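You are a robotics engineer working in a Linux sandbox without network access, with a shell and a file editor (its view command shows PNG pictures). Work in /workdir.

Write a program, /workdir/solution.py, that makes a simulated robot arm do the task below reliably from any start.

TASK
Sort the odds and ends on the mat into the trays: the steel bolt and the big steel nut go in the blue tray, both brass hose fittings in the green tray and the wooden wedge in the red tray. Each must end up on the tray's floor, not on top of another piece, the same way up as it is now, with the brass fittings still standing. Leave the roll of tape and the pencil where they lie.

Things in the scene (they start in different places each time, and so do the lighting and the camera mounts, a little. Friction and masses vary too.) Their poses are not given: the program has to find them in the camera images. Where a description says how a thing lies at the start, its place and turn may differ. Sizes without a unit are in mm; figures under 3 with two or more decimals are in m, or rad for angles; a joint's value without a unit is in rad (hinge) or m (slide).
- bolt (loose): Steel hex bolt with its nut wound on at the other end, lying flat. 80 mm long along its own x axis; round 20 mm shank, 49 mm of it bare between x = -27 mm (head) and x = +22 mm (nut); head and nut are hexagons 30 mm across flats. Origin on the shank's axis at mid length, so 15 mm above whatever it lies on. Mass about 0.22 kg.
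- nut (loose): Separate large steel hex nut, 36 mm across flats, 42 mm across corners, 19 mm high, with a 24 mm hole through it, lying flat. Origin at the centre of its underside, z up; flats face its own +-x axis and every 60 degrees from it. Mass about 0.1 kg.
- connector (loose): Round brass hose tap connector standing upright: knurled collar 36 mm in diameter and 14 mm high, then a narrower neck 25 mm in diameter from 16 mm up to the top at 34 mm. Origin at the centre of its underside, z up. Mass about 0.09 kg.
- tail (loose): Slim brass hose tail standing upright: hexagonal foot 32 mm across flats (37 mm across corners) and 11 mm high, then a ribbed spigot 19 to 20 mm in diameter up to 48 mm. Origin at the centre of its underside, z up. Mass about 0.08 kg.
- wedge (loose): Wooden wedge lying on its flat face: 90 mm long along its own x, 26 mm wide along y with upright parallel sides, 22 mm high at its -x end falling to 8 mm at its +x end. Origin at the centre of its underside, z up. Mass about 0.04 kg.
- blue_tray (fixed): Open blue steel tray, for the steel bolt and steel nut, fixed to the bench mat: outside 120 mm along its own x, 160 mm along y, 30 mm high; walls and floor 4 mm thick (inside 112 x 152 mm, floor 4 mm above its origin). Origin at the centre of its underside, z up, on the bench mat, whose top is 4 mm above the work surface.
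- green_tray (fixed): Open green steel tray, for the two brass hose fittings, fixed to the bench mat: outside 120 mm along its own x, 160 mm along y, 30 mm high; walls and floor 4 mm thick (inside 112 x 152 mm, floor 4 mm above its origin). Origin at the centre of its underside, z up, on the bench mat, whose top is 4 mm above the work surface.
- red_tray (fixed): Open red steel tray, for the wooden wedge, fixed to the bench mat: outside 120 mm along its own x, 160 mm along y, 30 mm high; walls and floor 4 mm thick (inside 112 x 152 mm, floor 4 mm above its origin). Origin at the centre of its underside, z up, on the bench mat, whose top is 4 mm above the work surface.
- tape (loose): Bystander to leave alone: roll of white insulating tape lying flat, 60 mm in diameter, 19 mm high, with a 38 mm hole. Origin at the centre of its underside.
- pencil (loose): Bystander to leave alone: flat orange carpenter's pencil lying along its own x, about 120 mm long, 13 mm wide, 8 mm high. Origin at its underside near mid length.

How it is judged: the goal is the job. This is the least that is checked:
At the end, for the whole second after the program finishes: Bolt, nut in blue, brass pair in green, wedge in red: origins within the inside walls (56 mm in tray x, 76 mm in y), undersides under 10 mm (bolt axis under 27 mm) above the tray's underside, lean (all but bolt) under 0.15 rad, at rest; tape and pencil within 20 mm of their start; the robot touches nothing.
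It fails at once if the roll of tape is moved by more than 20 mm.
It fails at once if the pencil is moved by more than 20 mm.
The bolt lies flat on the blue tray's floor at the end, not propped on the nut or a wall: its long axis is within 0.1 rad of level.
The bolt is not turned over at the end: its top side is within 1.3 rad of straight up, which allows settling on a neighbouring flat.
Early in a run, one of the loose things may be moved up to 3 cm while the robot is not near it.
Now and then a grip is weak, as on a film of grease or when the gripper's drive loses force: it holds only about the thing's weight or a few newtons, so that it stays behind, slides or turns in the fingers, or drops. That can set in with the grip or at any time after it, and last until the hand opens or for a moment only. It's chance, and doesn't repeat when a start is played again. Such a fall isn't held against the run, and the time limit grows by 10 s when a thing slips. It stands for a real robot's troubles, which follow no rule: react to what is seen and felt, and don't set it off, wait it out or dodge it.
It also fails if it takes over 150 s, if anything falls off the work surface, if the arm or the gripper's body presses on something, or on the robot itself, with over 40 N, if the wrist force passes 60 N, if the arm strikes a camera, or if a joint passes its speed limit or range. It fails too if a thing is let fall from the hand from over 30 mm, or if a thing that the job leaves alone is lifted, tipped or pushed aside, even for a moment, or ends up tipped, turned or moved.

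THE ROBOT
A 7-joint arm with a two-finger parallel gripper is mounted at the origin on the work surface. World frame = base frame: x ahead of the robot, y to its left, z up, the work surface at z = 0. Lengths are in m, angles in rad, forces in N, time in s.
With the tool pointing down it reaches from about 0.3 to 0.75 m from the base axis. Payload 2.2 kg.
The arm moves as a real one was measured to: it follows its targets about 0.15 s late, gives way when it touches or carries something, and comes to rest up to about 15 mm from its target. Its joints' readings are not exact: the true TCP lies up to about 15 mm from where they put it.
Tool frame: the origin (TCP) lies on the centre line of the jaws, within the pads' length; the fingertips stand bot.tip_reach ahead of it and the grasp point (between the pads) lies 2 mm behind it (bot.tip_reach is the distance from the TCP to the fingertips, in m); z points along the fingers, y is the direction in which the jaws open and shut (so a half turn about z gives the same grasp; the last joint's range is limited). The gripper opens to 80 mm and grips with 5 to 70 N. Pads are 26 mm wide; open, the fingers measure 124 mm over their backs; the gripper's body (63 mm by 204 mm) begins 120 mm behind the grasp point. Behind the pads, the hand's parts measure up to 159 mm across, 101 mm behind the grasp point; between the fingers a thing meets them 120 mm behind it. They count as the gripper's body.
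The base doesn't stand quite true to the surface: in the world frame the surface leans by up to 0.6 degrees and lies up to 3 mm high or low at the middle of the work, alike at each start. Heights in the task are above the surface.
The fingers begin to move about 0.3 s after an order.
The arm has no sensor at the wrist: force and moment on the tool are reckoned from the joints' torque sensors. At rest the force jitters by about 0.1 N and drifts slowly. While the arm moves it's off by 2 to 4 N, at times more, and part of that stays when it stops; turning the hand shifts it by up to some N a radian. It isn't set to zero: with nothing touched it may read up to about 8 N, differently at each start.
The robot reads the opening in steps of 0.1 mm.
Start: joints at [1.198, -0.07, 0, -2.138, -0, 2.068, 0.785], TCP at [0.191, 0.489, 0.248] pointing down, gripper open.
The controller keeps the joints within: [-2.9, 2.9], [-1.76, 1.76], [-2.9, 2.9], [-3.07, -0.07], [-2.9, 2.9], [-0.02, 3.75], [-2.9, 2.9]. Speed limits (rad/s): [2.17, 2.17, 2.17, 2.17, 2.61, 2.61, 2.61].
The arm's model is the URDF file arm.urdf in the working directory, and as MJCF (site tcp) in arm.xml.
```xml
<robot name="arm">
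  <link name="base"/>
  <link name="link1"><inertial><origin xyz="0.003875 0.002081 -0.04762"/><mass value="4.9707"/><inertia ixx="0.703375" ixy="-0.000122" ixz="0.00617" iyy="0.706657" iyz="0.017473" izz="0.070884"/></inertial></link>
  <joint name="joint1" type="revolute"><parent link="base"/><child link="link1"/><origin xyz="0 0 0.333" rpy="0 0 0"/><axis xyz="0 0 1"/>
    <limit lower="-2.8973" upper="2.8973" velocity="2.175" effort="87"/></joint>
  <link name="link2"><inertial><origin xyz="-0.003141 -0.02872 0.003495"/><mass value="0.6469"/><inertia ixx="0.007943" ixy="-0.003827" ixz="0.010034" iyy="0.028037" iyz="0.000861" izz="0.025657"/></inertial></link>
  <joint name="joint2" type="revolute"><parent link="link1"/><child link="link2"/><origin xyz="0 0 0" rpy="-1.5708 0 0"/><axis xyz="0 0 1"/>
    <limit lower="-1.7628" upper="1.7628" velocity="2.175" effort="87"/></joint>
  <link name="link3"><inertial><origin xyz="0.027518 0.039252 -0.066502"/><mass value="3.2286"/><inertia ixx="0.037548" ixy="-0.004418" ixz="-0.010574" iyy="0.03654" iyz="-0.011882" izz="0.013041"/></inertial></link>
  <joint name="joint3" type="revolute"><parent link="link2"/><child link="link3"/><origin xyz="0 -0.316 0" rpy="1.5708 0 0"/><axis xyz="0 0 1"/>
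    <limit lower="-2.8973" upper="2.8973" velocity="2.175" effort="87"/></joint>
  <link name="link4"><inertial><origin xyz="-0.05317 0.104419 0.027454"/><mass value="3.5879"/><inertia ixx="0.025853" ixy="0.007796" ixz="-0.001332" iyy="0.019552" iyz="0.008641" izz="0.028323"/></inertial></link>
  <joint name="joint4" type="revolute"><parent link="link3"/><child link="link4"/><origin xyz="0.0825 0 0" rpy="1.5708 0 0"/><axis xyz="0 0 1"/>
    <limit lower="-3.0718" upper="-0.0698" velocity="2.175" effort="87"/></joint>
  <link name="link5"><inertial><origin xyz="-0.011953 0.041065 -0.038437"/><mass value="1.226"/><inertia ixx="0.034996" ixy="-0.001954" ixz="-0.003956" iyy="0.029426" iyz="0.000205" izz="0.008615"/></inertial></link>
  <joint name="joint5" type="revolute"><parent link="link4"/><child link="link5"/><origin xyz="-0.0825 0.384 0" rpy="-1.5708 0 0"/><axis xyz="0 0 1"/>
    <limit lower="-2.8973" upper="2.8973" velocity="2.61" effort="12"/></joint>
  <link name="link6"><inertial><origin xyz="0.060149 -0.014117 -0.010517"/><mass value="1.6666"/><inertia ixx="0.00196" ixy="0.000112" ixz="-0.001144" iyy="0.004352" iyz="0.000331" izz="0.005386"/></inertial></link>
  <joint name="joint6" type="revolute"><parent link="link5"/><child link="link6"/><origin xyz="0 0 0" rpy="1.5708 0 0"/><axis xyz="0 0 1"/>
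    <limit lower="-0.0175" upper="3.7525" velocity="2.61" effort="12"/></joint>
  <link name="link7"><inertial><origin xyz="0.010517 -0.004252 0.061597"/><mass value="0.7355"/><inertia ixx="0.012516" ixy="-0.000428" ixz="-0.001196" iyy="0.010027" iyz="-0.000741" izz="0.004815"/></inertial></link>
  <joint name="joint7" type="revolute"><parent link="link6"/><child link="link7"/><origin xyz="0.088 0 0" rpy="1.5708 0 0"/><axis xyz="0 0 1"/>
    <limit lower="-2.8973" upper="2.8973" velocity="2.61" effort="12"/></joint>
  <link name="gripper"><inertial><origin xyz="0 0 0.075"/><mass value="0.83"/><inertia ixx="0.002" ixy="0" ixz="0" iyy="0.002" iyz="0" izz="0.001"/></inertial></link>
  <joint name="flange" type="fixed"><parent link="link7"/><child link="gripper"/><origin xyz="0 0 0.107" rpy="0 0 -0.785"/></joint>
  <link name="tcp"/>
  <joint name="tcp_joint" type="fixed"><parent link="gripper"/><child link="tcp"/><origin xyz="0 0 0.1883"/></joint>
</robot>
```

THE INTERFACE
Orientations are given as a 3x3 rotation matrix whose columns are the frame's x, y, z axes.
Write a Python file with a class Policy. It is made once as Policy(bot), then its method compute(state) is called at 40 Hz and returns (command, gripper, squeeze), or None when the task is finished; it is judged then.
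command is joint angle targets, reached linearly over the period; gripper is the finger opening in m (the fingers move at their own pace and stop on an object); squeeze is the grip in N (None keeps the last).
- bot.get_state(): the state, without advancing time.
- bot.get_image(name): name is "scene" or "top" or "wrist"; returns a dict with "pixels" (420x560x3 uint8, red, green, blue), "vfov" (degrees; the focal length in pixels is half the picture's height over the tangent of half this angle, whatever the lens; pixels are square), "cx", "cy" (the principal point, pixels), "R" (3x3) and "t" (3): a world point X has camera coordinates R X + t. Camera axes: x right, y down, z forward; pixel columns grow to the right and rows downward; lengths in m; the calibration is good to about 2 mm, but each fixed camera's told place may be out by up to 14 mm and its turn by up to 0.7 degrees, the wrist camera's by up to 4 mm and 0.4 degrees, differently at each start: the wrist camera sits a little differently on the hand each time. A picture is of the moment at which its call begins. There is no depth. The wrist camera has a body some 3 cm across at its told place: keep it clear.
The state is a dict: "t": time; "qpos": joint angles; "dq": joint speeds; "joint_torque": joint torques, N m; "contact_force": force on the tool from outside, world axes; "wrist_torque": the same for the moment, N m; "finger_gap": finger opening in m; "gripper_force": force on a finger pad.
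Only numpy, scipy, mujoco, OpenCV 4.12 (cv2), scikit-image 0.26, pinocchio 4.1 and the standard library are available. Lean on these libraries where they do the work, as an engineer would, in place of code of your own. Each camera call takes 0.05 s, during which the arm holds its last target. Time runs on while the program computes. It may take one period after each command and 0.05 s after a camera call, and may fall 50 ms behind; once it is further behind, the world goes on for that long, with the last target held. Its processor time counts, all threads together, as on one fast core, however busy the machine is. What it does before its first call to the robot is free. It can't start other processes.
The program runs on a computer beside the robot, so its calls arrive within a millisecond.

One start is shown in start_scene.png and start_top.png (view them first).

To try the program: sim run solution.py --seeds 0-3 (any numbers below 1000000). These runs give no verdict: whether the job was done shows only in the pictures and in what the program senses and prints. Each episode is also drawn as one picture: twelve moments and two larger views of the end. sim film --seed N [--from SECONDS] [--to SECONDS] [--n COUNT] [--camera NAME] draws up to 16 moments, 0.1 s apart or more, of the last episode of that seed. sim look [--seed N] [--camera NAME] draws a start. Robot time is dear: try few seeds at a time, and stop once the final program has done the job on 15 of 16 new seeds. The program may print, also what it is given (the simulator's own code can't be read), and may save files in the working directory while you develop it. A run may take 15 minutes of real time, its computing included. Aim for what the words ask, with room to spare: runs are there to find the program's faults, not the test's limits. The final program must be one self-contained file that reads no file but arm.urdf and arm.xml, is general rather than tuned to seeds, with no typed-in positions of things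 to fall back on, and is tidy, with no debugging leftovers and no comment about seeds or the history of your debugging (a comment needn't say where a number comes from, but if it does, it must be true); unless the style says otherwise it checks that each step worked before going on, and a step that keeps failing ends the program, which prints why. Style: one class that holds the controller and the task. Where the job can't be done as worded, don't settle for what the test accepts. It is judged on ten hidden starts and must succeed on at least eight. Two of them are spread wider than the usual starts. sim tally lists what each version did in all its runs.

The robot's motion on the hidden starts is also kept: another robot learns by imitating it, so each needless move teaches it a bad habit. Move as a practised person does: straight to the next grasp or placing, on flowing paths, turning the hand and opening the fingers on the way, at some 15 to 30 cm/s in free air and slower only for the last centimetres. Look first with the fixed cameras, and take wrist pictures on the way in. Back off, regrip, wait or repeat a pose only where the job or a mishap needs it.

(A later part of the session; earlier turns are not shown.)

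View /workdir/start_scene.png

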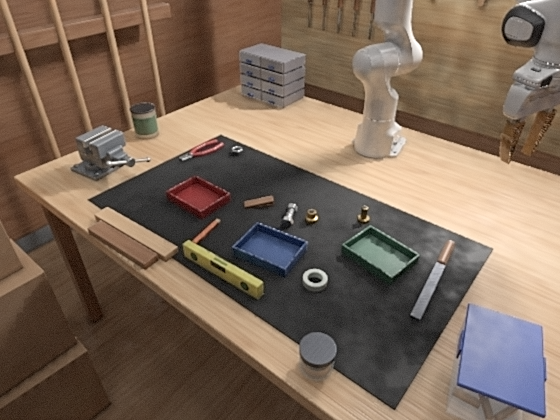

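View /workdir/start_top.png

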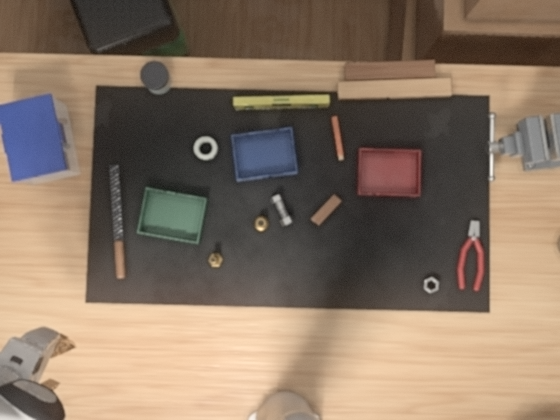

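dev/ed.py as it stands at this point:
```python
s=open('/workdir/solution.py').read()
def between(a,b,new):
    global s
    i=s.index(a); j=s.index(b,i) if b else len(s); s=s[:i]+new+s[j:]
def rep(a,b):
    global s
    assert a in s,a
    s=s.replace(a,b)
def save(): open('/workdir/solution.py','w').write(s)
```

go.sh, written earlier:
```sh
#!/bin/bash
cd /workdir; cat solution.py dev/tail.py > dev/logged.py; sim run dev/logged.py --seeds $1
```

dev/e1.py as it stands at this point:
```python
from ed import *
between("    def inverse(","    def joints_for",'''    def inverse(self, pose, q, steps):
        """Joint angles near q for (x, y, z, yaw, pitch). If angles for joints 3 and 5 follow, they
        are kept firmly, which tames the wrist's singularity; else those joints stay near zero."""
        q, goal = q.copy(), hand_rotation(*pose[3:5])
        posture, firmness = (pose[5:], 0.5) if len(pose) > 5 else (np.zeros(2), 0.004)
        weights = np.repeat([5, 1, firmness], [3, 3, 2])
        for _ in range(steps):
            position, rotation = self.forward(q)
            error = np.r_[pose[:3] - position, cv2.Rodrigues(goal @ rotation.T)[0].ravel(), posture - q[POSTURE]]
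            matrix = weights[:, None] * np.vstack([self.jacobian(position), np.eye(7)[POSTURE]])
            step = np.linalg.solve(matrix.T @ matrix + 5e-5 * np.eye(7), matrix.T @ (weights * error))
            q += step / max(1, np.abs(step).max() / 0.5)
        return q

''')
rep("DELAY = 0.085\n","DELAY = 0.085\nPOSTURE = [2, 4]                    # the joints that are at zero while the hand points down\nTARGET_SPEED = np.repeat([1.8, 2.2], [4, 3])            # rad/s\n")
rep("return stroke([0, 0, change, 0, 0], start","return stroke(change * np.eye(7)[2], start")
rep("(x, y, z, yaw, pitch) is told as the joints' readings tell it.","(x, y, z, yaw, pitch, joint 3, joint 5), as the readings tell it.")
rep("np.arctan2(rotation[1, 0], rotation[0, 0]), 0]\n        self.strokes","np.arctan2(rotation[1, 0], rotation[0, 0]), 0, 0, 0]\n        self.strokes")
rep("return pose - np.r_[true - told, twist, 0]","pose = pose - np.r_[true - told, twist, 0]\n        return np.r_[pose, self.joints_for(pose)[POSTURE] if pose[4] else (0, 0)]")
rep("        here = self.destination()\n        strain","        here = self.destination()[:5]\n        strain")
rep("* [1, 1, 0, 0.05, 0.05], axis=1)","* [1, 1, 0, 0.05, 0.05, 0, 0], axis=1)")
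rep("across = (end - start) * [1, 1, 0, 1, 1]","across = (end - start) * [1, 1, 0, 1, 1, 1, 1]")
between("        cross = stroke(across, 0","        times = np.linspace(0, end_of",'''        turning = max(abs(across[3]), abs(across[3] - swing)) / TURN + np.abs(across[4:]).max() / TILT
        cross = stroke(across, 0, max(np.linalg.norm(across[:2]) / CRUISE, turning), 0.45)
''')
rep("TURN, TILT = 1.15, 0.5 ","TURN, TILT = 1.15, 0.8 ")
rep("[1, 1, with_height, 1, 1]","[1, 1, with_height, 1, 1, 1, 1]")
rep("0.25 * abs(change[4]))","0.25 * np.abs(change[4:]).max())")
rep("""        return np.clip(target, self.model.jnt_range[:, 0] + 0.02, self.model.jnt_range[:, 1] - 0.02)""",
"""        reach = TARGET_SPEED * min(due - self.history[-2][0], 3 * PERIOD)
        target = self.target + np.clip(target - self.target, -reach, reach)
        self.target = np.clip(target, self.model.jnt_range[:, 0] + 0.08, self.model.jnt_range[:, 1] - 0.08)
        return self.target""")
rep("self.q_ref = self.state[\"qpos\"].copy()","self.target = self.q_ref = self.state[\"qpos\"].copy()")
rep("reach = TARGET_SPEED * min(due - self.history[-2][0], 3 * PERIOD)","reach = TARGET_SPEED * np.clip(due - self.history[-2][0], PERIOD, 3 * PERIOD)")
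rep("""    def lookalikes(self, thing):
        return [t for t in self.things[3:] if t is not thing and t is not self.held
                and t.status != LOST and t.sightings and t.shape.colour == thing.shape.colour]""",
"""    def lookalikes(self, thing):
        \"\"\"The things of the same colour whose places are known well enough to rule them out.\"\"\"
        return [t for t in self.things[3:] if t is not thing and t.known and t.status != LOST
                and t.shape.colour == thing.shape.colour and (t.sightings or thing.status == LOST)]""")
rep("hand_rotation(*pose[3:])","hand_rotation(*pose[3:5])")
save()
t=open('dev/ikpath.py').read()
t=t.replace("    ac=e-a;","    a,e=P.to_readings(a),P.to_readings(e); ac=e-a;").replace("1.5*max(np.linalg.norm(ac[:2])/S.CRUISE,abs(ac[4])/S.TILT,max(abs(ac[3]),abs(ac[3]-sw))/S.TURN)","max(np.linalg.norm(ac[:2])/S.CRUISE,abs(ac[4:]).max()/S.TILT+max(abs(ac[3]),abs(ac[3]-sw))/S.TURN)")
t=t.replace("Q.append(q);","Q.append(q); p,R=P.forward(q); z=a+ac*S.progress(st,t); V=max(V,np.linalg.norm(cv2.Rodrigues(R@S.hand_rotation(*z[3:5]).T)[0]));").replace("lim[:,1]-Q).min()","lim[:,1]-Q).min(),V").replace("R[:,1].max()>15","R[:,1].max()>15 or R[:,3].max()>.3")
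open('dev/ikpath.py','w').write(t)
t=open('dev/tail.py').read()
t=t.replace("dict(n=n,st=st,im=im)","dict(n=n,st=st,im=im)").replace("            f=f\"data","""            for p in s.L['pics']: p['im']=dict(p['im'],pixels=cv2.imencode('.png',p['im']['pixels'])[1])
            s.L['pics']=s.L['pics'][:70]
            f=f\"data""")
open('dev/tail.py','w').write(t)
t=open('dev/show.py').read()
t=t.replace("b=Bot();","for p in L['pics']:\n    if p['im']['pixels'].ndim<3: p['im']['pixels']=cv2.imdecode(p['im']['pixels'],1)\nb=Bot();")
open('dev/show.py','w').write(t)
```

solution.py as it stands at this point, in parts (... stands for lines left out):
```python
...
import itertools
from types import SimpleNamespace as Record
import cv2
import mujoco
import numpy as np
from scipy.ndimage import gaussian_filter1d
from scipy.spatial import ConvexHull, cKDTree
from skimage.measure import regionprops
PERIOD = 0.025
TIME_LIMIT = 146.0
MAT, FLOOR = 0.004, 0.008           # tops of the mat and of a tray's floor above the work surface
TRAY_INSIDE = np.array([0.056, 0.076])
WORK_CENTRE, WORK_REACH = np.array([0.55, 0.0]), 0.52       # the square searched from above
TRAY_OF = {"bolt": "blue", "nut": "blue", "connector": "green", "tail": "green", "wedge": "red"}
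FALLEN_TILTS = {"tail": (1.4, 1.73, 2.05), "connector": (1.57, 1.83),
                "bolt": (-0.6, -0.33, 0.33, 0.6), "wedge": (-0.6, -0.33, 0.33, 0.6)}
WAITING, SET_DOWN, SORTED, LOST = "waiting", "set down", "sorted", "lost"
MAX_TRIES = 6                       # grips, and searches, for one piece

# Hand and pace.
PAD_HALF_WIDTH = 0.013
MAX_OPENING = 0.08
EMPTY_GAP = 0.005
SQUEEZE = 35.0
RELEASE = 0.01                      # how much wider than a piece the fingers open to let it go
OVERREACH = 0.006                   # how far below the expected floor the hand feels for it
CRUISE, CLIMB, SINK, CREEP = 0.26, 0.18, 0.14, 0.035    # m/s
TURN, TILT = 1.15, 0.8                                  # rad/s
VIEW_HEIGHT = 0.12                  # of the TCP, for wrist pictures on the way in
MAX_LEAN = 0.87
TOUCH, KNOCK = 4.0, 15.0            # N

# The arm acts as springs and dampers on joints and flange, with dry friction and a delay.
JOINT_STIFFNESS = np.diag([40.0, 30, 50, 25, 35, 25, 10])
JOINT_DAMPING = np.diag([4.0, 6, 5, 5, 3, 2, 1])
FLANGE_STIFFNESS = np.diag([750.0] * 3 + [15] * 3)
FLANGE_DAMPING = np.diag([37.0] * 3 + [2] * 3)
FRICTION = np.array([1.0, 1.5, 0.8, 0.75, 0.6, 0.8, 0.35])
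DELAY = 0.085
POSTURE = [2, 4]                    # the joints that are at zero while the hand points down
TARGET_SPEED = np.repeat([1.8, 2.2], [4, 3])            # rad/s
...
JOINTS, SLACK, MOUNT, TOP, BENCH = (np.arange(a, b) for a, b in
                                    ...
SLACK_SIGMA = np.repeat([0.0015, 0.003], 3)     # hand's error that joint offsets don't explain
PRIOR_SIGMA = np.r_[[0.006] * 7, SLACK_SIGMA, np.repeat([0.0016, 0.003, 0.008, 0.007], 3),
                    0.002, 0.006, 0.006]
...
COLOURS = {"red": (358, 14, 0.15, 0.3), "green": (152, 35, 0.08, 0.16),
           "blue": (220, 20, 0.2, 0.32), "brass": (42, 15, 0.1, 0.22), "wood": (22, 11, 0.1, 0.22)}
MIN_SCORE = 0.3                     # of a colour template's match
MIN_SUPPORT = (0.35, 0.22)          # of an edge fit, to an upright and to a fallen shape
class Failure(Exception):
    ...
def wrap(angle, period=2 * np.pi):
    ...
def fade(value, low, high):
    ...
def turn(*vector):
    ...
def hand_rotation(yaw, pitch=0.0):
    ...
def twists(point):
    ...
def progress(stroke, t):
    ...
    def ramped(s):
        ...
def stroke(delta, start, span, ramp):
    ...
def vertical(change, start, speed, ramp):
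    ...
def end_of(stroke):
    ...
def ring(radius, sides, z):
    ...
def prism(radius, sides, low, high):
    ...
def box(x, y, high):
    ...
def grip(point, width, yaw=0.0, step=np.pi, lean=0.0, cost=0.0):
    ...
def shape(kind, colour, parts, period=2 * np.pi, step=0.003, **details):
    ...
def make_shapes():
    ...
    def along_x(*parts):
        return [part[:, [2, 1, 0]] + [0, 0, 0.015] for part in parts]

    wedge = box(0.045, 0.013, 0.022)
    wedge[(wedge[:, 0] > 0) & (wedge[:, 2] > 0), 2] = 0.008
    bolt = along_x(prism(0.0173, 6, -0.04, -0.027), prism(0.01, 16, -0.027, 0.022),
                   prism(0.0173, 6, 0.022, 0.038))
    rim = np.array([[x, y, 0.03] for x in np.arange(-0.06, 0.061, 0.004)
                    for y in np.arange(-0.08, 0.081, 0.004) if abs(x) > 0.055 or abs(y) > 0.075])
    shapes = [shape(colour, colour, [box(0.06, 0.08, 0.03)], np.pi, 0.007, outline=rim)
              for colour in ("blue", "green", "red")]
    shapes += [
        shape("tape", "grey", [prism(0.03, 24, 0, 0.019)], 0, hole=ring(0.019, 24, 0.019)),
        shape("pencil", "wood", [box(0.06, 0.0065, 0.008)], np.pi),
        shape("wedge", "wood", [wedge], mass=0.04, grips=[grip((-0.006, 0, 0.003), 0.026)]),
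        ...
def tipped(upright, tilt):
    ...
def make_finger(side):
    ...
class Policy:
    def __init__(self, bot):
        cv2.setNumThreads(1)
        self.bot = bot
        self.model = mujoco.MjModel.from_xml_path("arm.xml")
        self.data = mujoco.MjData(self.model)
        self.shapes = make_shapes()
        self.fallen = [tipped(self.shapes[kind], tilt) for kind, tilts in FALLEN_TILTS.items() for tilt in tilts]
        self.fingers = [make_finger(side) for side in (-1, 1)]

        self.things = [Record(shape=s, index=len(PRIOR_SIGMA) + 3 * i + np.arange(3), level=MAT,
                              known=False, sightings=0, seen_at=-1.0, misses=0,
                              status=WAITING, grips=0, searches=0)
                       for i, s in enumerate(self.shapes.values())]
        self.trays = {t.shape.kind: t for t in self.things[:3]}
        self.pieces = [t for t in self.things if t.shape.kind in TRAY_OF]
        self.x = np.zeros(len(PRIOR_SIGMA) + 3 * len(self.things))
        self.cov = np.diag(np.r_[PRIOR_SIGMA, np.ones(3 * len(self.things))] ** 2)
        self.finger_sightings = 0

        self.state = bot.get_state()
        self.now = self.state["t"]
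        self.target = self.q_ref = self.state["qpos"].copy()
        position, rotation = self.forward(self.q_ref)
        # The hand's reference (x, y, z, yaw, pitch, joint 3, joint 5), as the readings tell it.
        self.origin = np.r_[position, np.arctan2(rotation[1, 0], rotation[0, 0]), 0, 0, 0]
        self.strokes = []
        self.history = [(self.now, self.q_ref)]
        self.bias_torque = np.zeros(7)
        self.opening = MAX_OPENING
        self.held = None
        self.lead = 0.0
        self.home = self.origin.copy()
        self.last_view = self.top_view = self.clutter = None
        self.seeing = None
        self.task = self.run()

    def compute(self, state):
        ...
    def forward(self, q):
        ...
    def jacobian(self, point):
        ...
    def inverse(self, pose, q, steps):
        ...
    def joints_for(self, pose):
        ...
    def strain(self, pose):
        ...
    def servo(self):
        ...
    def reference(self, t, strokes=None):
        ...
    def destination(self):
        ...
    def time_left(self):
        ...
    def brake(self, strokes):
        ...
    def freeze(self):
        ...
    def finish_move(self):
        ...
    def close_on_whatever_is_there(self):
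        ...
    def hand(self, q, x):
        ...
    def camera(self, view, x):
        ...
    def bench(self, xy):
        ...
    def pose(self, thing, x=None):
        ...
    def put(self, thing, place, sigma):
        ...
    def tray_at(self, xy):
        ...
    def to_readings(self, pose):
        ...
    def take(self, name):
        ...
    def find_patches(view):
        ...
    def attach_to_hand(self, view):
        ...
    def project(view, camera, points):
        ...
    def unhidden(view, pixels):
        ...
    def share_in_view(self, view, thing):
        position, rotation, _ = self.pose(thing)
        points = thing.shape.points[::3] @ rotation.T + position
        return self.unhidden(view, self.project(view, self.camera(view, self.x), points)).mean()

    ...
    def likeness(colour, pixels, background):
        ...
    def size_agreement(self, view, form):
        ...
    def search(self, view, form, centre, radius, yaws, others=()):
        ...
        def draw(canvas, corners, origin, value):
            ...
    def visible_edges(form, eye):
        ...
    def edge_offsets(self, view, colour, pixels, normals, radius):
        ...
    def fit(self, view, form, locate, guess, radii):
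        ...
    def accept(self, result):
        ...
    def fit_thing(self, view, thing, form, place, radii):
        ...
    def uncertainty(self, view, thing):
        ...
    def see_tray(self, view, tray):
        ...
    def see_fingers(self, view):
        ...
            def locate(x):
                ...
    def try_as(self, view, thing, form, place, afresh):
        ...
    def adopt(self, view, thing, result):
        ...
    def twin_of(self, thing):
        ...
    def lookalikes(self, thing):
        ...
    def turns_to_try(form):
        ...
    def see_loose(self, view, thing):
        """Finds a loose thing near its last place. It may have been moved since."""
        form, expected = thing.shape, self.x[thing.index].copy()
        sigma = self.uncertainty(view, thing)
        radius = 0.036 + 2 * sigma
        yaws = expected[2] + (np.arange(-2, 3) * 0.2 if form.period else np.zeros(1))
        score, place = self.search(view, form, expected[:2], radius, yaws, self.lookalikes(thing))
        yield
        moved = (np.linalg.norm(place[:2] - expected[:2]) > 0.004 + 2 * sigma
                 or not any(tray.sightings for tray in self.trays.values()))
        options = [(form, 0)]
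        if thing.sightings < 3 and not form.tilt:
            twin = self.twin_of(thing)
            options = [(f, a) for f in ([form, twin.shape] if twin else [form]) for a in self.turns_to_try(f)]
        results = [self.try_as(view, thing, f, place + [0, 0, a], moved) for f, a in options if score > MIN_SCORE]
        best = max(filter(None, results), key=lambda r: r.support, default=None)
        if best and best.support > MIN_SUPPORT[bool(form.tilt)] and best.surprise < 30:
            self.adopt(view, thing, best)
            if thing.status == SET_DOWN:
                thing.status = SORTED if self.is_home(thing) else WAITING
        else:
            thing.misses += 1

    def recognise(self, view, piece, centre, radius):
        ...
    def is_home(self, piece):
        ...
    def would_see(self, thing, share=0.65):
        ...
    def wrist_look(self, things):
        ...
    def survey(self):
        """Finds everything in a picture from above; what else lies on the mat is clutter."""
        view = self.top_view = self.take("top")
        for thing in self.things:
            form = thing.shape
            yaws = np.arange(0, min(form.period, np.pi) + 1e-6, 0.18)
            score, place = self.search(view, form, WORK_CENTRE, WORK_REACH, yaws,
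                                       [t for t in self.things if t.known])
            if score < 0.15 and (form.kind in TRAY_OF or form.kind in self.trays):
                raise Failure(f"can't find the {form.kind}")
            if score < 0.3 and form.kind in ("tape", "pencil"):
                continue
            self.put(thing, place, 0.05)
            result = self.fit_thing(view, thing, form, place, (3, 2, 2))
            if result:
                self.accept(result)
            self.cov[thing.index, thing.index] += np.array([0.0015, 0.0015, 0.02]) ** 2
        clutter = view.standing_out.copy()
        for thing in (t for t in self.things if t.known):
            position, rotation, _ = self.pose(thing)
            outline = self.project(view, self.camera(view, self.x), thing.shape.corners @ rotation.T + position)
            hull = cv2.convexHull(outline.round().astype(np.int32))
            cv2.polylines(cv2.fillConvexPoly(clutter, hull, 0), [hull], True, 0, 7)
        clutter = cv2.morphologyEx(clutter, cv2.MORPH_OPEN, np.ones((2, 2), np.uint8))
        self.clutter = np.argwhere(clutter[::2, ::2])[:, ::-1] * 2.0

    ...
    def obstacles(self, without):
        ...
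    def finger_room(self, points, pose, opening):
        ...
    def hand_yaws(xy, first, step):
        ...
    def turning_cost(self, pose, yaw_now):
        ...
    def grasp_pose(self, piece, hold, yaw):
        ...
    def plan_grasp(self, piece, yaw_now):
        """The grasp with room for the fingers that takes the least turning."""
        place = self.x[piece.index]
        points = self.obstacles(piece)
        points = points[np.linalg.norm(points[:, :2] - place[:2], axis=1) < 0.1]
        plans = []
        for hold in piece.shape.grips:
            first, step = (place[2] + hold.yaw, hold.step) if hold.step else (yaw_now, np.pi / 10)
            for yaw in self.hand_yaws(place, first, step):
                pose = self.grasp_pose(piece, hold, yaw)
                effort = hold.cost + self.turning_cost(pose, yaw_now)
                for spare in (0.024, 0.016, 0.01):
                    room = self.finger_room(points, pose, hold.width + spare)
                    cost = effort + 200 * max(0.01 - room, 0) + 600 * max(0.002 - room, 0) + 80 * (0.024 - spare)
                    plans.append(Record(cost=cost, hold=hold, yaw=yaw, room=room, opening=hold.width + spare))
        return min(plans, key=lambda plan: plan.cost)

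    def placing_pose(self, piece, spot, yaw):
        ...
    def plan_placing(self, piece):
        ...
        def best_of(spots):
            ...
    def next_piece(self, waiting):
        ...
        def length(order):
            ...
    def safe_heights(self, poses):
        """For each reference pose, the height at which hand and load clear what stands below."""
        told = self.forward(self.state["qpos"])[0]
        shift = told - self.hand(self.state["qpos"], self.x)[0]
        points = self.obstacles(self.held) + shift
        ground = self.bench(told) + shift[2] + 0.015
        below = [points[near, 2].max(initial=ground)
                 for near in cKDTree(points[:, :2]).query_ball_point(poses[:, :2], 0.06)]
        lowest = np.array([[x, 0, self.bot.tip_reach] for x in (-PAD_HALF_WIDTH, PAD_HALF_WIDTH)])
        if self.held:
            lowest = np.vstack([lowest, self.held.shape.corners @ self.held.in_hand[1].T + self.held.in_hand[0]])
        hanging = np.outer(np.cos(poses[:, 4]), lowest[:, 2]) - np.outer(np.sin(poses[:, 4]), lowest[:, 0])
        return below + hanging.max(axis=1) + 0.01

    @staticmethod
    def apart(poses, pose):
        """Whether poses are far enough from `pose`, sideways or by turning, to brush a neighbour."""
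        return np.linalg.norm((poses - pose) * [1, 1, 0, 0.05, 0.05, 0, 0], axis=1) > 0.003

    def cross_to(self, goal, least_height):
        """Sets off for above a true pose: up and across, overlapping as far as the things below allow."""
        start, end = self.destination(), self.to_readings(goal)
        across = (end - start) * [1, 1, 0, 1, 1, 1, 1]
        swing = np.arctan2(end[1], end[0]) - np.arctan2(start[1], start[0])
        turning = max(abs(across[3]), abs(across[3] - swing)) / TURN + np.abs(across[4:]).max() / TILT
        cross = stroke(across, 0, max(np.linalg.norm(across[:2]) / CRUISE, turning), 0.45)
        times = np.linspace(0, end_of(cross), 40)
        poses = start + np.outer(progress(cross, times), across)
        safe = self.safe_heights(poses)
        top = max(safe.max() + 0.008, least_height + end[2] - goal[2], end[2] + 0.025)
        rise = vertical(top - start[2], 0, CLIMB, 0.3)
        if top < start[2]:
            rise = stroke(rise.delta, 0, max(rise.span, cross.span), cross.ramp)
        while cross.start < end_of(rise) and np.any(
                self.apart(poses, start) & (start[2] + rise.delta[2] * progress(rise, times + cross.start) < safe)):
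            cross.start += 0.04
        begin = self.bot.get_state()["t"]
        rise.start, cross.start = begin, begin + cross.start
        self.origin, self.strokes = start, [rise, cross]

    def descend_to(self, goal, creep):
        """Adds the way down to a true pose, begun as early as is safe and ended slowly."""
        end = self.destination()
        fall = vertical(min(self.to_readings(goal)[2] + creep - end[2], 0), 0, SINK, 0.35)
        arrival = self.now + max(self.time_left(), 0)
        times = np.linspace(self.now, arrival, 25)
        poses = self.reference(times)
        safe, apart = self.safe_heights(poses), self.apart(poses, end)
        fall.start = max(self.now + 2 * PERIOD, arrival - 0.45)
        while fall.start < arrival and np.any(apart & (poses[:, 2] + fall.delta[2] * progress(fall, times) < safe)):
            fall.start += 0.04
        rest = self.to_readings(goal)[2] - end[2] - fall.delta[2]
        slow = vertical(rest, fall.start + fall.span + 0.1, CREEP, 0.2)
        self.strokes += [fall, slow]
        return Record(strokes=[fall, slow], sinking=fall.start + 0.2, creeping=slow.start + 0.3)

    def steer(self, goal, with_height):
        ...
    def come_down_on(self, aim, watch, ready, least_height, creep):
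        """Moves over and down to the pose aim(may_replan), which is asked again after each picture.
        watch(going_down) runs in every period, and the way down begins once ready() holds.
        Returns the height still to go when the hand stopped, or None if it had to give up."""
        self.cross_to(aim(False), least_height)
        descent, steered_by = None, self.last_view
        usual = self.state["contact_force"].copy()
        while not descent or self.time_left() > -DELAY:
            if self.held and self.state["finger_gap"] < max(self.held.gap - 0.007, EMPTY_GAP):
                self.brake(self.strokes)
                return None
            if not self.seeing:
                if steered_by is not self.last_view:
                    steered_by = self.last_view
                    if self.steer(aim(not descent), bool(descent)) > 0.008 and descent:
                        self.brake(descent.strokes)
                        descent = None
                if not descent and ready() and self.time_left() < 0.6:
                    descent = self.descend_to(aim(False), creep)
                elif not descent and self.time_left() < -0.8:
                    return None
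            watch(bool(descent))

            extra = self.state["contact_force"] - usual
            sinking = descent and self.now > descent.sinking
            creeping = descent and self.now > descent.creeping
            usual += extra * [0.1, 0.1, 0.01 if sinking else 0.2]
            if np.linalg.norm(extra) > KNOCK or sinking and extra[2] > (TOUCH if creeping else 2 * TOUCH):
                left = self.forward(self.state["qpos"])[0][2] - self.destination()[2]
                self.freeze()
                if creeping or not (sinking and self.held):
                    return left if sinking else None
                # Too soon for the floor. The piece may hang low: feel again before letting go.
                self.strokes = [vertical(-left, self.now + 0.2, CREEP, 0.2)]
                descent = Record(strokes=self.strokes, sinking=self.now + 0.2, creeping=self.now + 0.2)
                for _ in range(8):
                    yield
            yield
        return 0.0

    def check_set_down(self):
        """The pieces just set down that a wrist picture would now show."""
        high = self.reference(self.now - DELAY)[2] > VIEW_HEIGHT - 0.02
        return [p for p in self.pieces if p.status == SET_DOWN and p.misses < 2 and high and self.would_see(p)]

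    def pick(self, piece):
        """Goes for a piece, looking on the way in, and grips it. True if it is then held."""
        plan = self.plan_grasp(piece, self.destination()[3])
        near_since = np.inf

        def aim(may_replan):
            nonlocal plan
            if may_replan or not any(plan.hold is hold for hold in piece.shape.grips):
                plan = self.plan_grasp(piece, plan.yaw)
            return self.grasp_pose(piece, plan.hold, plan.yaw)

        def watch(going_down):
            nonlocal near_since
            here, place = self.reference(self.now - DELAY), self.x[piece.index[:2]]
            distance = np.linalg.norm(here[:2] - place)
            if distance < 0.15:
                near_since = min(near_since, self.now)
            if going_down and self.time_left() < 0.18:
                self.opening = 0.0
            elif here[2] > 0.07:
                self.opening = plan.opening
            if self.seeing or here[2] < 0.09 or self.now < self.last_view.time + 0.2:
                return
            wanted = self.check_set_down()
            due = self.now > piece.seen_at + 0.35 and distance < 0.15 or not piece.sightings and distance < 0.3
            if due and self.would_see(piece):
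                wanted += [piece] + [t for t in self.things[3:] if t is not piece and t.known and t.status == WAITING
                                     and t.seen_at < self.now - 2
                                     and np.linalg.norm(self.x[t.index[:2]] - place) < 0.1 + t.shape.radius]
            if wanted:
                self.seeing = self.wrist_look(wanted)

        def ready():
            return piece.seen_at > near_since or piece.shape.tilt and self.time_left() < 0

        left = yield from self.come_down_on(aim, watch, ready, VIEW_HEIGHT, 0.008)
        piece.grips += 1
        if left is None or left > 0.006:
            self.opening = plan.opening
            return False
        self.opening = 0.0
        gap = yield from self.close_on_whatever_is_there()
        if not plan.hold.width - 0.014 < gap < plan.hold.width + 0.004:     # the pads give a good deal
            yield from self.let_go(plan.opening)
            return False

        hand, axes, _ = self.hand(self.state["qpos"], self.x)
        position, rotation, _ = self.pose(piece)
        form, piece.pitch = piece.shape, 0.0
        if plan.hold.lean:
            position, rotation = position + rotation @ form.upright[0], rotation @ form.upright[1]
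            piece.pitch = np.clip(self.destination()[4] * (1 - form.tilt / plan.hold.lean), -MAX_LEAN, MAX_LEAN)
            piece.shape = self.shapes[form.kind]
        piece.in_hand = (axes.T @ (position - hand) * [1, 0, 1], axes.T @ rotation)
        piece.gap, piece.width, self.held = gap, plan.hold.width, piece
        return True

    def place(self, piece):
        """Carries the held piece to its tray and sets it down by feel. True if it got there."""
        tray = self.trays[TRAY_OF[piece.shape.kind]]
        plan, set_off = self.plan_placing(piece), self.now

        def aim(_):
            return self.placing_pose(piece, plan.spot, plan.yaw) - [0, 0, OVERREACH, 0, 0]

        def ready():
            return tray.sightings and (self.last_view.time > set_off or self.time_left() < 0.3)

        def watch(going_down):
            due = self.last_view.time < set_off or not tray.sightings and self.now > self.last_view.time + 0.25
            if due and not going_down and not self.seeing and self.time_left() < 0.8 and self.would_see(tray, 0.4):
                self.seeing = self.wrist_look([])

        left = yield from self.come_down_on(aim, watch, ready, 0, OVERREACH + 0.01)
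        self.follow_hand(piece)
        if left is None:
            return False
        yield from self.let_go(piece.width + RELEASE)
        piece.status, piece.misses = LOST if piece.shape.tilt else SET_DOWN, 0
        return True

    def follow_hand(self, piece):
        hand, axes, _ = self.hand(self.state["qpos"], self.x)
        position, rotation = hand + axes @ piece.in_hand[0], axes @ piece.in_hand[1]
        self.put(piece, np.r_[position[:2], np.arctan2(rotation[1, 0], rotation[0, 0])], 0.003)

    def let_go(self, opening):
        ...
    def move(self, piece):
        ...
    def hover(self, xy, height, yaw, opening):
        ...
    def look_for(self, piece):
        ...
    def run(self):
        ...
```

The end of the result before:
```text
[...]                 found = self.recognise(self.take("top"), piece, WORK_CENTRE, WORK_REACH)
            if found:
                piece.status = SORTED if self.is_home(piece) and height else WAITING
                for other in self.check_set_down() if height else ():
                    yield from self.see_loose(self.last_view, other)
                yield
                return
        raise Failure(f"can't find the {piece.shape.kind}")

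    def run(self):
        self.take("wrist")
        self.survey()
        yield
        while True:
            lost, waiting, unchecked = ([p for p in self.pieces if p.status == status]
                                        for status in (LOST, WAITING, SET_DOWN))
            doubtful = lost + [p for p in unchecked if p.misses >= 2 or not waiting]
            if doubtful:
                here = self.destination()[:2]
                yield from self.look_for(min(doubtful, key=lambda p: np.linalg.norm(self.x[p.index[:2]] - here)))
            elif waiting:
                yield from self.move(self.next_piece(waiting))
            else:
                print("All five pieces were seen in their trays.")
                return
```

```bash
cd /workdir; cat > dev/e1.py <<'E'
from ed import *
rep("grip((-0.006, 0, 0.003), 0.026)","grip((0, 0, 0.003), 0.026)")
rep("SQUEEZE = 35.0","SQUEEZE = 28.0")
rep("TURN, TILT = 1.15, 0.8 ","TURN, TILT = 1.15, 0.6 ")
rep("VIEW_HEIGHT = 0.12 ","VIEW_HEIGHT = 0.125")
rep("VIEW_HEIGHT - 0.02\n","VIEW_HEIGHT - 0.025\n")
rep("if thing.sightings < 3 and not form.tilt:\n            twin = self.twin_of(thing)\n","twin = self.twin_of(thing)\n        if not form.tilt:\n")
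rep("""                position, rotation, _ = self.pose(thing)
                clouds.append(thing.shape.outline @ rotation.T + position)""",
"""                position, rotation, _ = self.pose(thing)
                unsure = self.twin_of(thing) and not thing.sightings        # it may be the taller fitting
                clouds.append((self.shapes["tail"] if unsure else thing.shape).outline @ rotation.T + position)""")
rep("poses[:, :2], 0.06)]","poses[:, :2], 0.075)]")
rep("""        cross = stroke(across, 0, max(np.linalg.norm(across[:2]) / CRUISE, turning), 0.45)""",
"""        distance = np.linalg.norm([*across[:2], max(start[2] - VIEW_HEIGHT, 0)])
        cross = stroke(across, 0, max(distance / CRUISE, turning), 0.45)""")
rep("""        self.origin, self.strokes = start, [rise, cross]
""","""        self.origin, self.strokes = start, [rise, cross]
        if dip:
            depth = min(dip, top - safe[-10:].max())
            self.strokes.append(stroke(-depth * np.eye(7)[2], max(end_of(cross) - 0.4, rise.start + rise.span), 0.35, 0.3))
""")
rep("""    def cross_to(self, goal, least_height):
        \"\"\"Sets off for above a true pose: up and across, overlapping as far as the things below allow.\"\"\"""",
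"""    def cross_to(self, goal, least_height, dip=0.0):
        \"\"\"Sets off for above a true pose: up and across, overlapping as far as the things below
        allow. `dip` rounds the corner into a descent that has yet to be decided.\"\"\"""")
rep("self.cross_to(aim(False), least_height)","self.cross_to(aim(False), least_height, 0.025 if least_height else 0)")
rep("arrival = self.now + max(self.time_left(), 0)","arrival = max([self.now] + [end_of(s) for s in self.strokes if s.delta[[0, 1, 3, 4]].any()])")
rep("max(self.now + 2 * PERIOD, arrival - 0.45)","max(self.now + 2 * PERIOD, arrival - 0.45, max(end_of(s) for s in self.strokes) - 0.45)")
rep("ready() and self.time_left() < 0.6","ready() and self.time_left() < 0.55")
rep("going_down and self.time_left() < 0.18","going_down and self.time_left() < 0.3")
rep("if not plan.hold.width - 0.014 < gap <","if not 0.35 * plan.hold.width < gap <")
rep("self.time_left() < 0.8 and self.would_see(tray, 0.4)","self.time_left() < 0.9 and self.would_see(tray, 0.45)")
rep("effort = hold.cost + self.turning_cost","effort = hold.cost + 2.5 * piece.failed.count(hold.lean) + self.turning_cost")
rep("status=WAITING, grips=0, searches=0)","status=WAITING, grips=0, searches=0, failed=[])")
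rep("""        if left is None or left > 0.006:
            self.opening = plan.opening
            return False
        self.opening = 0.0
        gap = yield from self.close_on_whatever_is_there()
        if not 0.35 * plan.hold.width < gap < plan.hold.width + 0.004:     # the pads give a good deal
            yield from self.let_go(plan.opening)
            return False
""","""        if left is None:
            self.opening = plan.opening
            return False
        gap = 0.0
        if left < 0.006:
            self.opening = 0.0
            gap = yield from self.close_on_whatever_is_there()
        if not 0.35 * plan.hold.width < gap < plan.hold.width + 0.004:     # the pads give a good deal
            piece.failed.append(plan.hold.lean)
            yield from self.let_go(plan.opening)
            return False
""")
save()
E
python dev/e1.py; dev/go.sh 11-16
```

```text
seed 11: ran (30.02 s, 0.52 s of it while the program computed)
  peaks (forces smoothed over 0.04 s; joint_speed as a share of its limit): {'wrist_N': 6.95, 'joint_speed': 0.49}
  printed:
    3.83 pick wedge True seen 4 gap 23.4 F 28 inhand [ 0.3  0.4 21.5]
    8.38 pick connector True seen 3 gap 21.5 F 28 inhand [ 0.2  1.1 37. ]
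    13.81 pick tail True seen 2 gap 16.1 F 28 inhand [-0.7  0.6 35.3]
    18.58 pick nut True seen 2 gap 33.7 F 28 inhand [-0.7  0.6 22.3]
    24.41 pick bolt True seen 3 gap 17.1 F 28 inhand [ 0.2  0.4 21.9]
    All five pieces were seen in their trays.
    data/r5694.pkl pics 28 bench [ 0.5  3.9 -4.9] mount [-1.  -1.8 -2.3  3.6 -1.  -0.7]
seed 12: ran (31.08 s, 0.53 s of it while the program computed)
  peaks (forces smoothed over 0.04 s; joint_speed as a share of its limit): {'wrist_N': 8.49, 'joint_speed': 0.52}
  printed:
    3.12 pick bolt True seen 4 gap 17.1 F 28 inhand [ 1.3  0.4 22.5]
    10.50 pick nut True seen 2 gap 33.7 F 28 inhand [ 0.1  0.8 22.2]
    16.48 pick wedge True seen 2 gap 23.5 F 28 inhand [ 0.3 -0.5 21.4]
    21.57 pick tail True seen 3 gap 16.2 F 28 inhand [ 0.8 -0.8 35. ]
    26.43 pick connector True seen 2 gap 21.5 F 28 inhand [ 0.3 -0.3 36.7]
    All five pieces were seen in their trays.
    data/r42599.pkl pics 26 bench [ 1.6  2.2 -4.1] mount [0.5 1.5 1.1 1.  0.9 1.2]
seed 13: ran (35.58 s, 0.56 s of it while the program computed)
  peaks (forces smoothed over 0.04 s; joint_speed as a share of its limit): {'wrist_N': 8.54, 'joint_speed': 0.56}
  printed:
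    3.49 pick nut True seen 3 gap 33.8 F 28 inhand [ 0.2 -0.1 22.4]
    11.09 pick wedge True seen 4 gap 23.5 F 28 inhand [ 0.4 -0.1 21.3]
    15.59 pick connector True seen 3 gap 21.4 F 28 inhand [ 0.8  1.1 37.1]
    18.52   touch 9.1 above goal
    22.62 pick bolt True seen 4 gap 17.1 F 28 inhand [-0.7  0.8 22.4]
    29.14 pick tail True seen 3 gap 16.1 F 28 inhand [-0.5  1.2 35. ]
    All five pieces were seen in their trays.
    data/r34334.pkl pics 30 bench [ 0.9 -1.9 -7.6] mount [-1.7 -0.1  0.7 -0.4 -1.4  1.4]
seed 14: ran (33.22 s, 0.57 s of it while the program computed)
  peaks (forces smoothed over 0.04 s; joint_speed as a share of its limit): {'wrist_N': 7.87, 'joint_speed': 0.57}
  printed:
    3.43 pick nut True seen 4 gap 33.8 F 28 inhand [ 0.3  0.6 22.4]
    8.38 pick tail True seen 3 gap 16.2 F 28 inhand [-0.3  0.3 35. ]
    14.01 pick connector True seen 2 gap 21.6 F 28 inhand [-0.7 -0.3 37. ]
    19.31 pick wedge True seen 3 gap 23.7 F 28 inhand [-0.5 -0.9 21.3]
    24.58 pick bolt True seen 3 gap 17.1 F 28 inhand [ 0.1  0.5 21.9]
    All five pieces were seen in their trays.
    data/r64696.pkl pics 30 bench [ 0.9  0.5 -4.6] mount [-0.9 -1.  -0.1  2.   1.4  2.3]
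seed 15: ran (44.06 s, 0.73 s of it while the program computed)
  peaks (forces smoothed over 0.04 s; joint_speed as a share of its limit): {'wrist_N': 7.33, 'joint_speed': 0.54}
  printed:
    3.76 pick connector True seen 3 gap 21.7 F 28 inhand [-0.   0.7 37.5]
    6.76   touch 1.7 above goal
    9.73 pick tail True seen 3 gap 16.1 F 28 inhand [ 0.   0.1 35.2]
    16.06 pick wedge True seen 2 gap 23.7 F 28 inhand [-0.8 -0.2 21.3]
    20.23   touch 2.6 above goal
    26.98 pick nut True seen 3 gap 33.7 F 28 inhand [ 0.3  0.  22.2]
    32.43 pick bolt True seen 3 gap 17.1 F 28 inhand [ 0.1 -0.7 22.6]
    32.76 place bolt False
    The bolt isn't in the hand at 32.8 s; looking for it.
    34.13 recognise bolt wrist True tilt 0.0 at [0.492 0.263 5.485] None
    37.84 pick bolt True seen 6 gap 15.9 F 28 inhand [-0.1 -1.1 23.1]
    All five pieces were seen in their trays.
    data/r65415.pkl pics 40 bench [ 0.6  3.3 -2.3] mount [ 0.9 -0.3  1.4  3.9  6.5  1.4]
seed 16: ran (34.47 s, 0.54 s of it while the program computed)
  peaks (forces smoothed over 0.04 s; joint_speed as a share of its limit): {'wrist_N': 6.71, 'joint_speed': 0.49}
  printed:
    3.87 pick bolt True seen 2 gap 17.1 F 28 inhand [-0.7  0.2 22.2]
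    10.09 pick nut True seen 2 gap 33.7 F 28 inhand [ 0.4  0.1 22. ]
    15.64 pick wedge True seen 3 gap 23.7 F 28 inhand [-0.2 -0.5 21.1]
    20.52 pick connector True seen 3 gap 21.6 F 28 inhand [ 1.3 -0.9 36.9]
    25.74 pick tail True seen 3 gap 16.2 F 28 inhand [ 1.3 -0.  35.1]
    26.14 place tail False
    The tail isn't in the hand at 26.2 s; looking for it.
    27.52 recognise tail wrist True tilt 0.0 at [0.446 0.117 0.865] None
    29.39 pick tail True seen 6 gap 15.0 F 28 inhand [ 1.1 -0.2 35.1]
    All five pieces were seen in their trays.
    data/r72027.pkl pics 29 bench [ 1.7  3.8 -4.8] mount [ 0.6 -0.3  0.5  2.2 -0.6  1.5]
seed 11 drawn, picture: /workdir/pics/film_23_11.png
seed 12 drawn, picture: /workdir/pics/film_23_12.png
seed 13 drawn, picture: /workdir/pics/film_23_13.png
seed 14 drawn, picture: /workdir/pics/film_23_14.png
seed 15 drawn, picture: /workdir/pics/film_23_15.png
seed 16 drawn, picture: /workdir/pics/film_23_16.png
6 run
```

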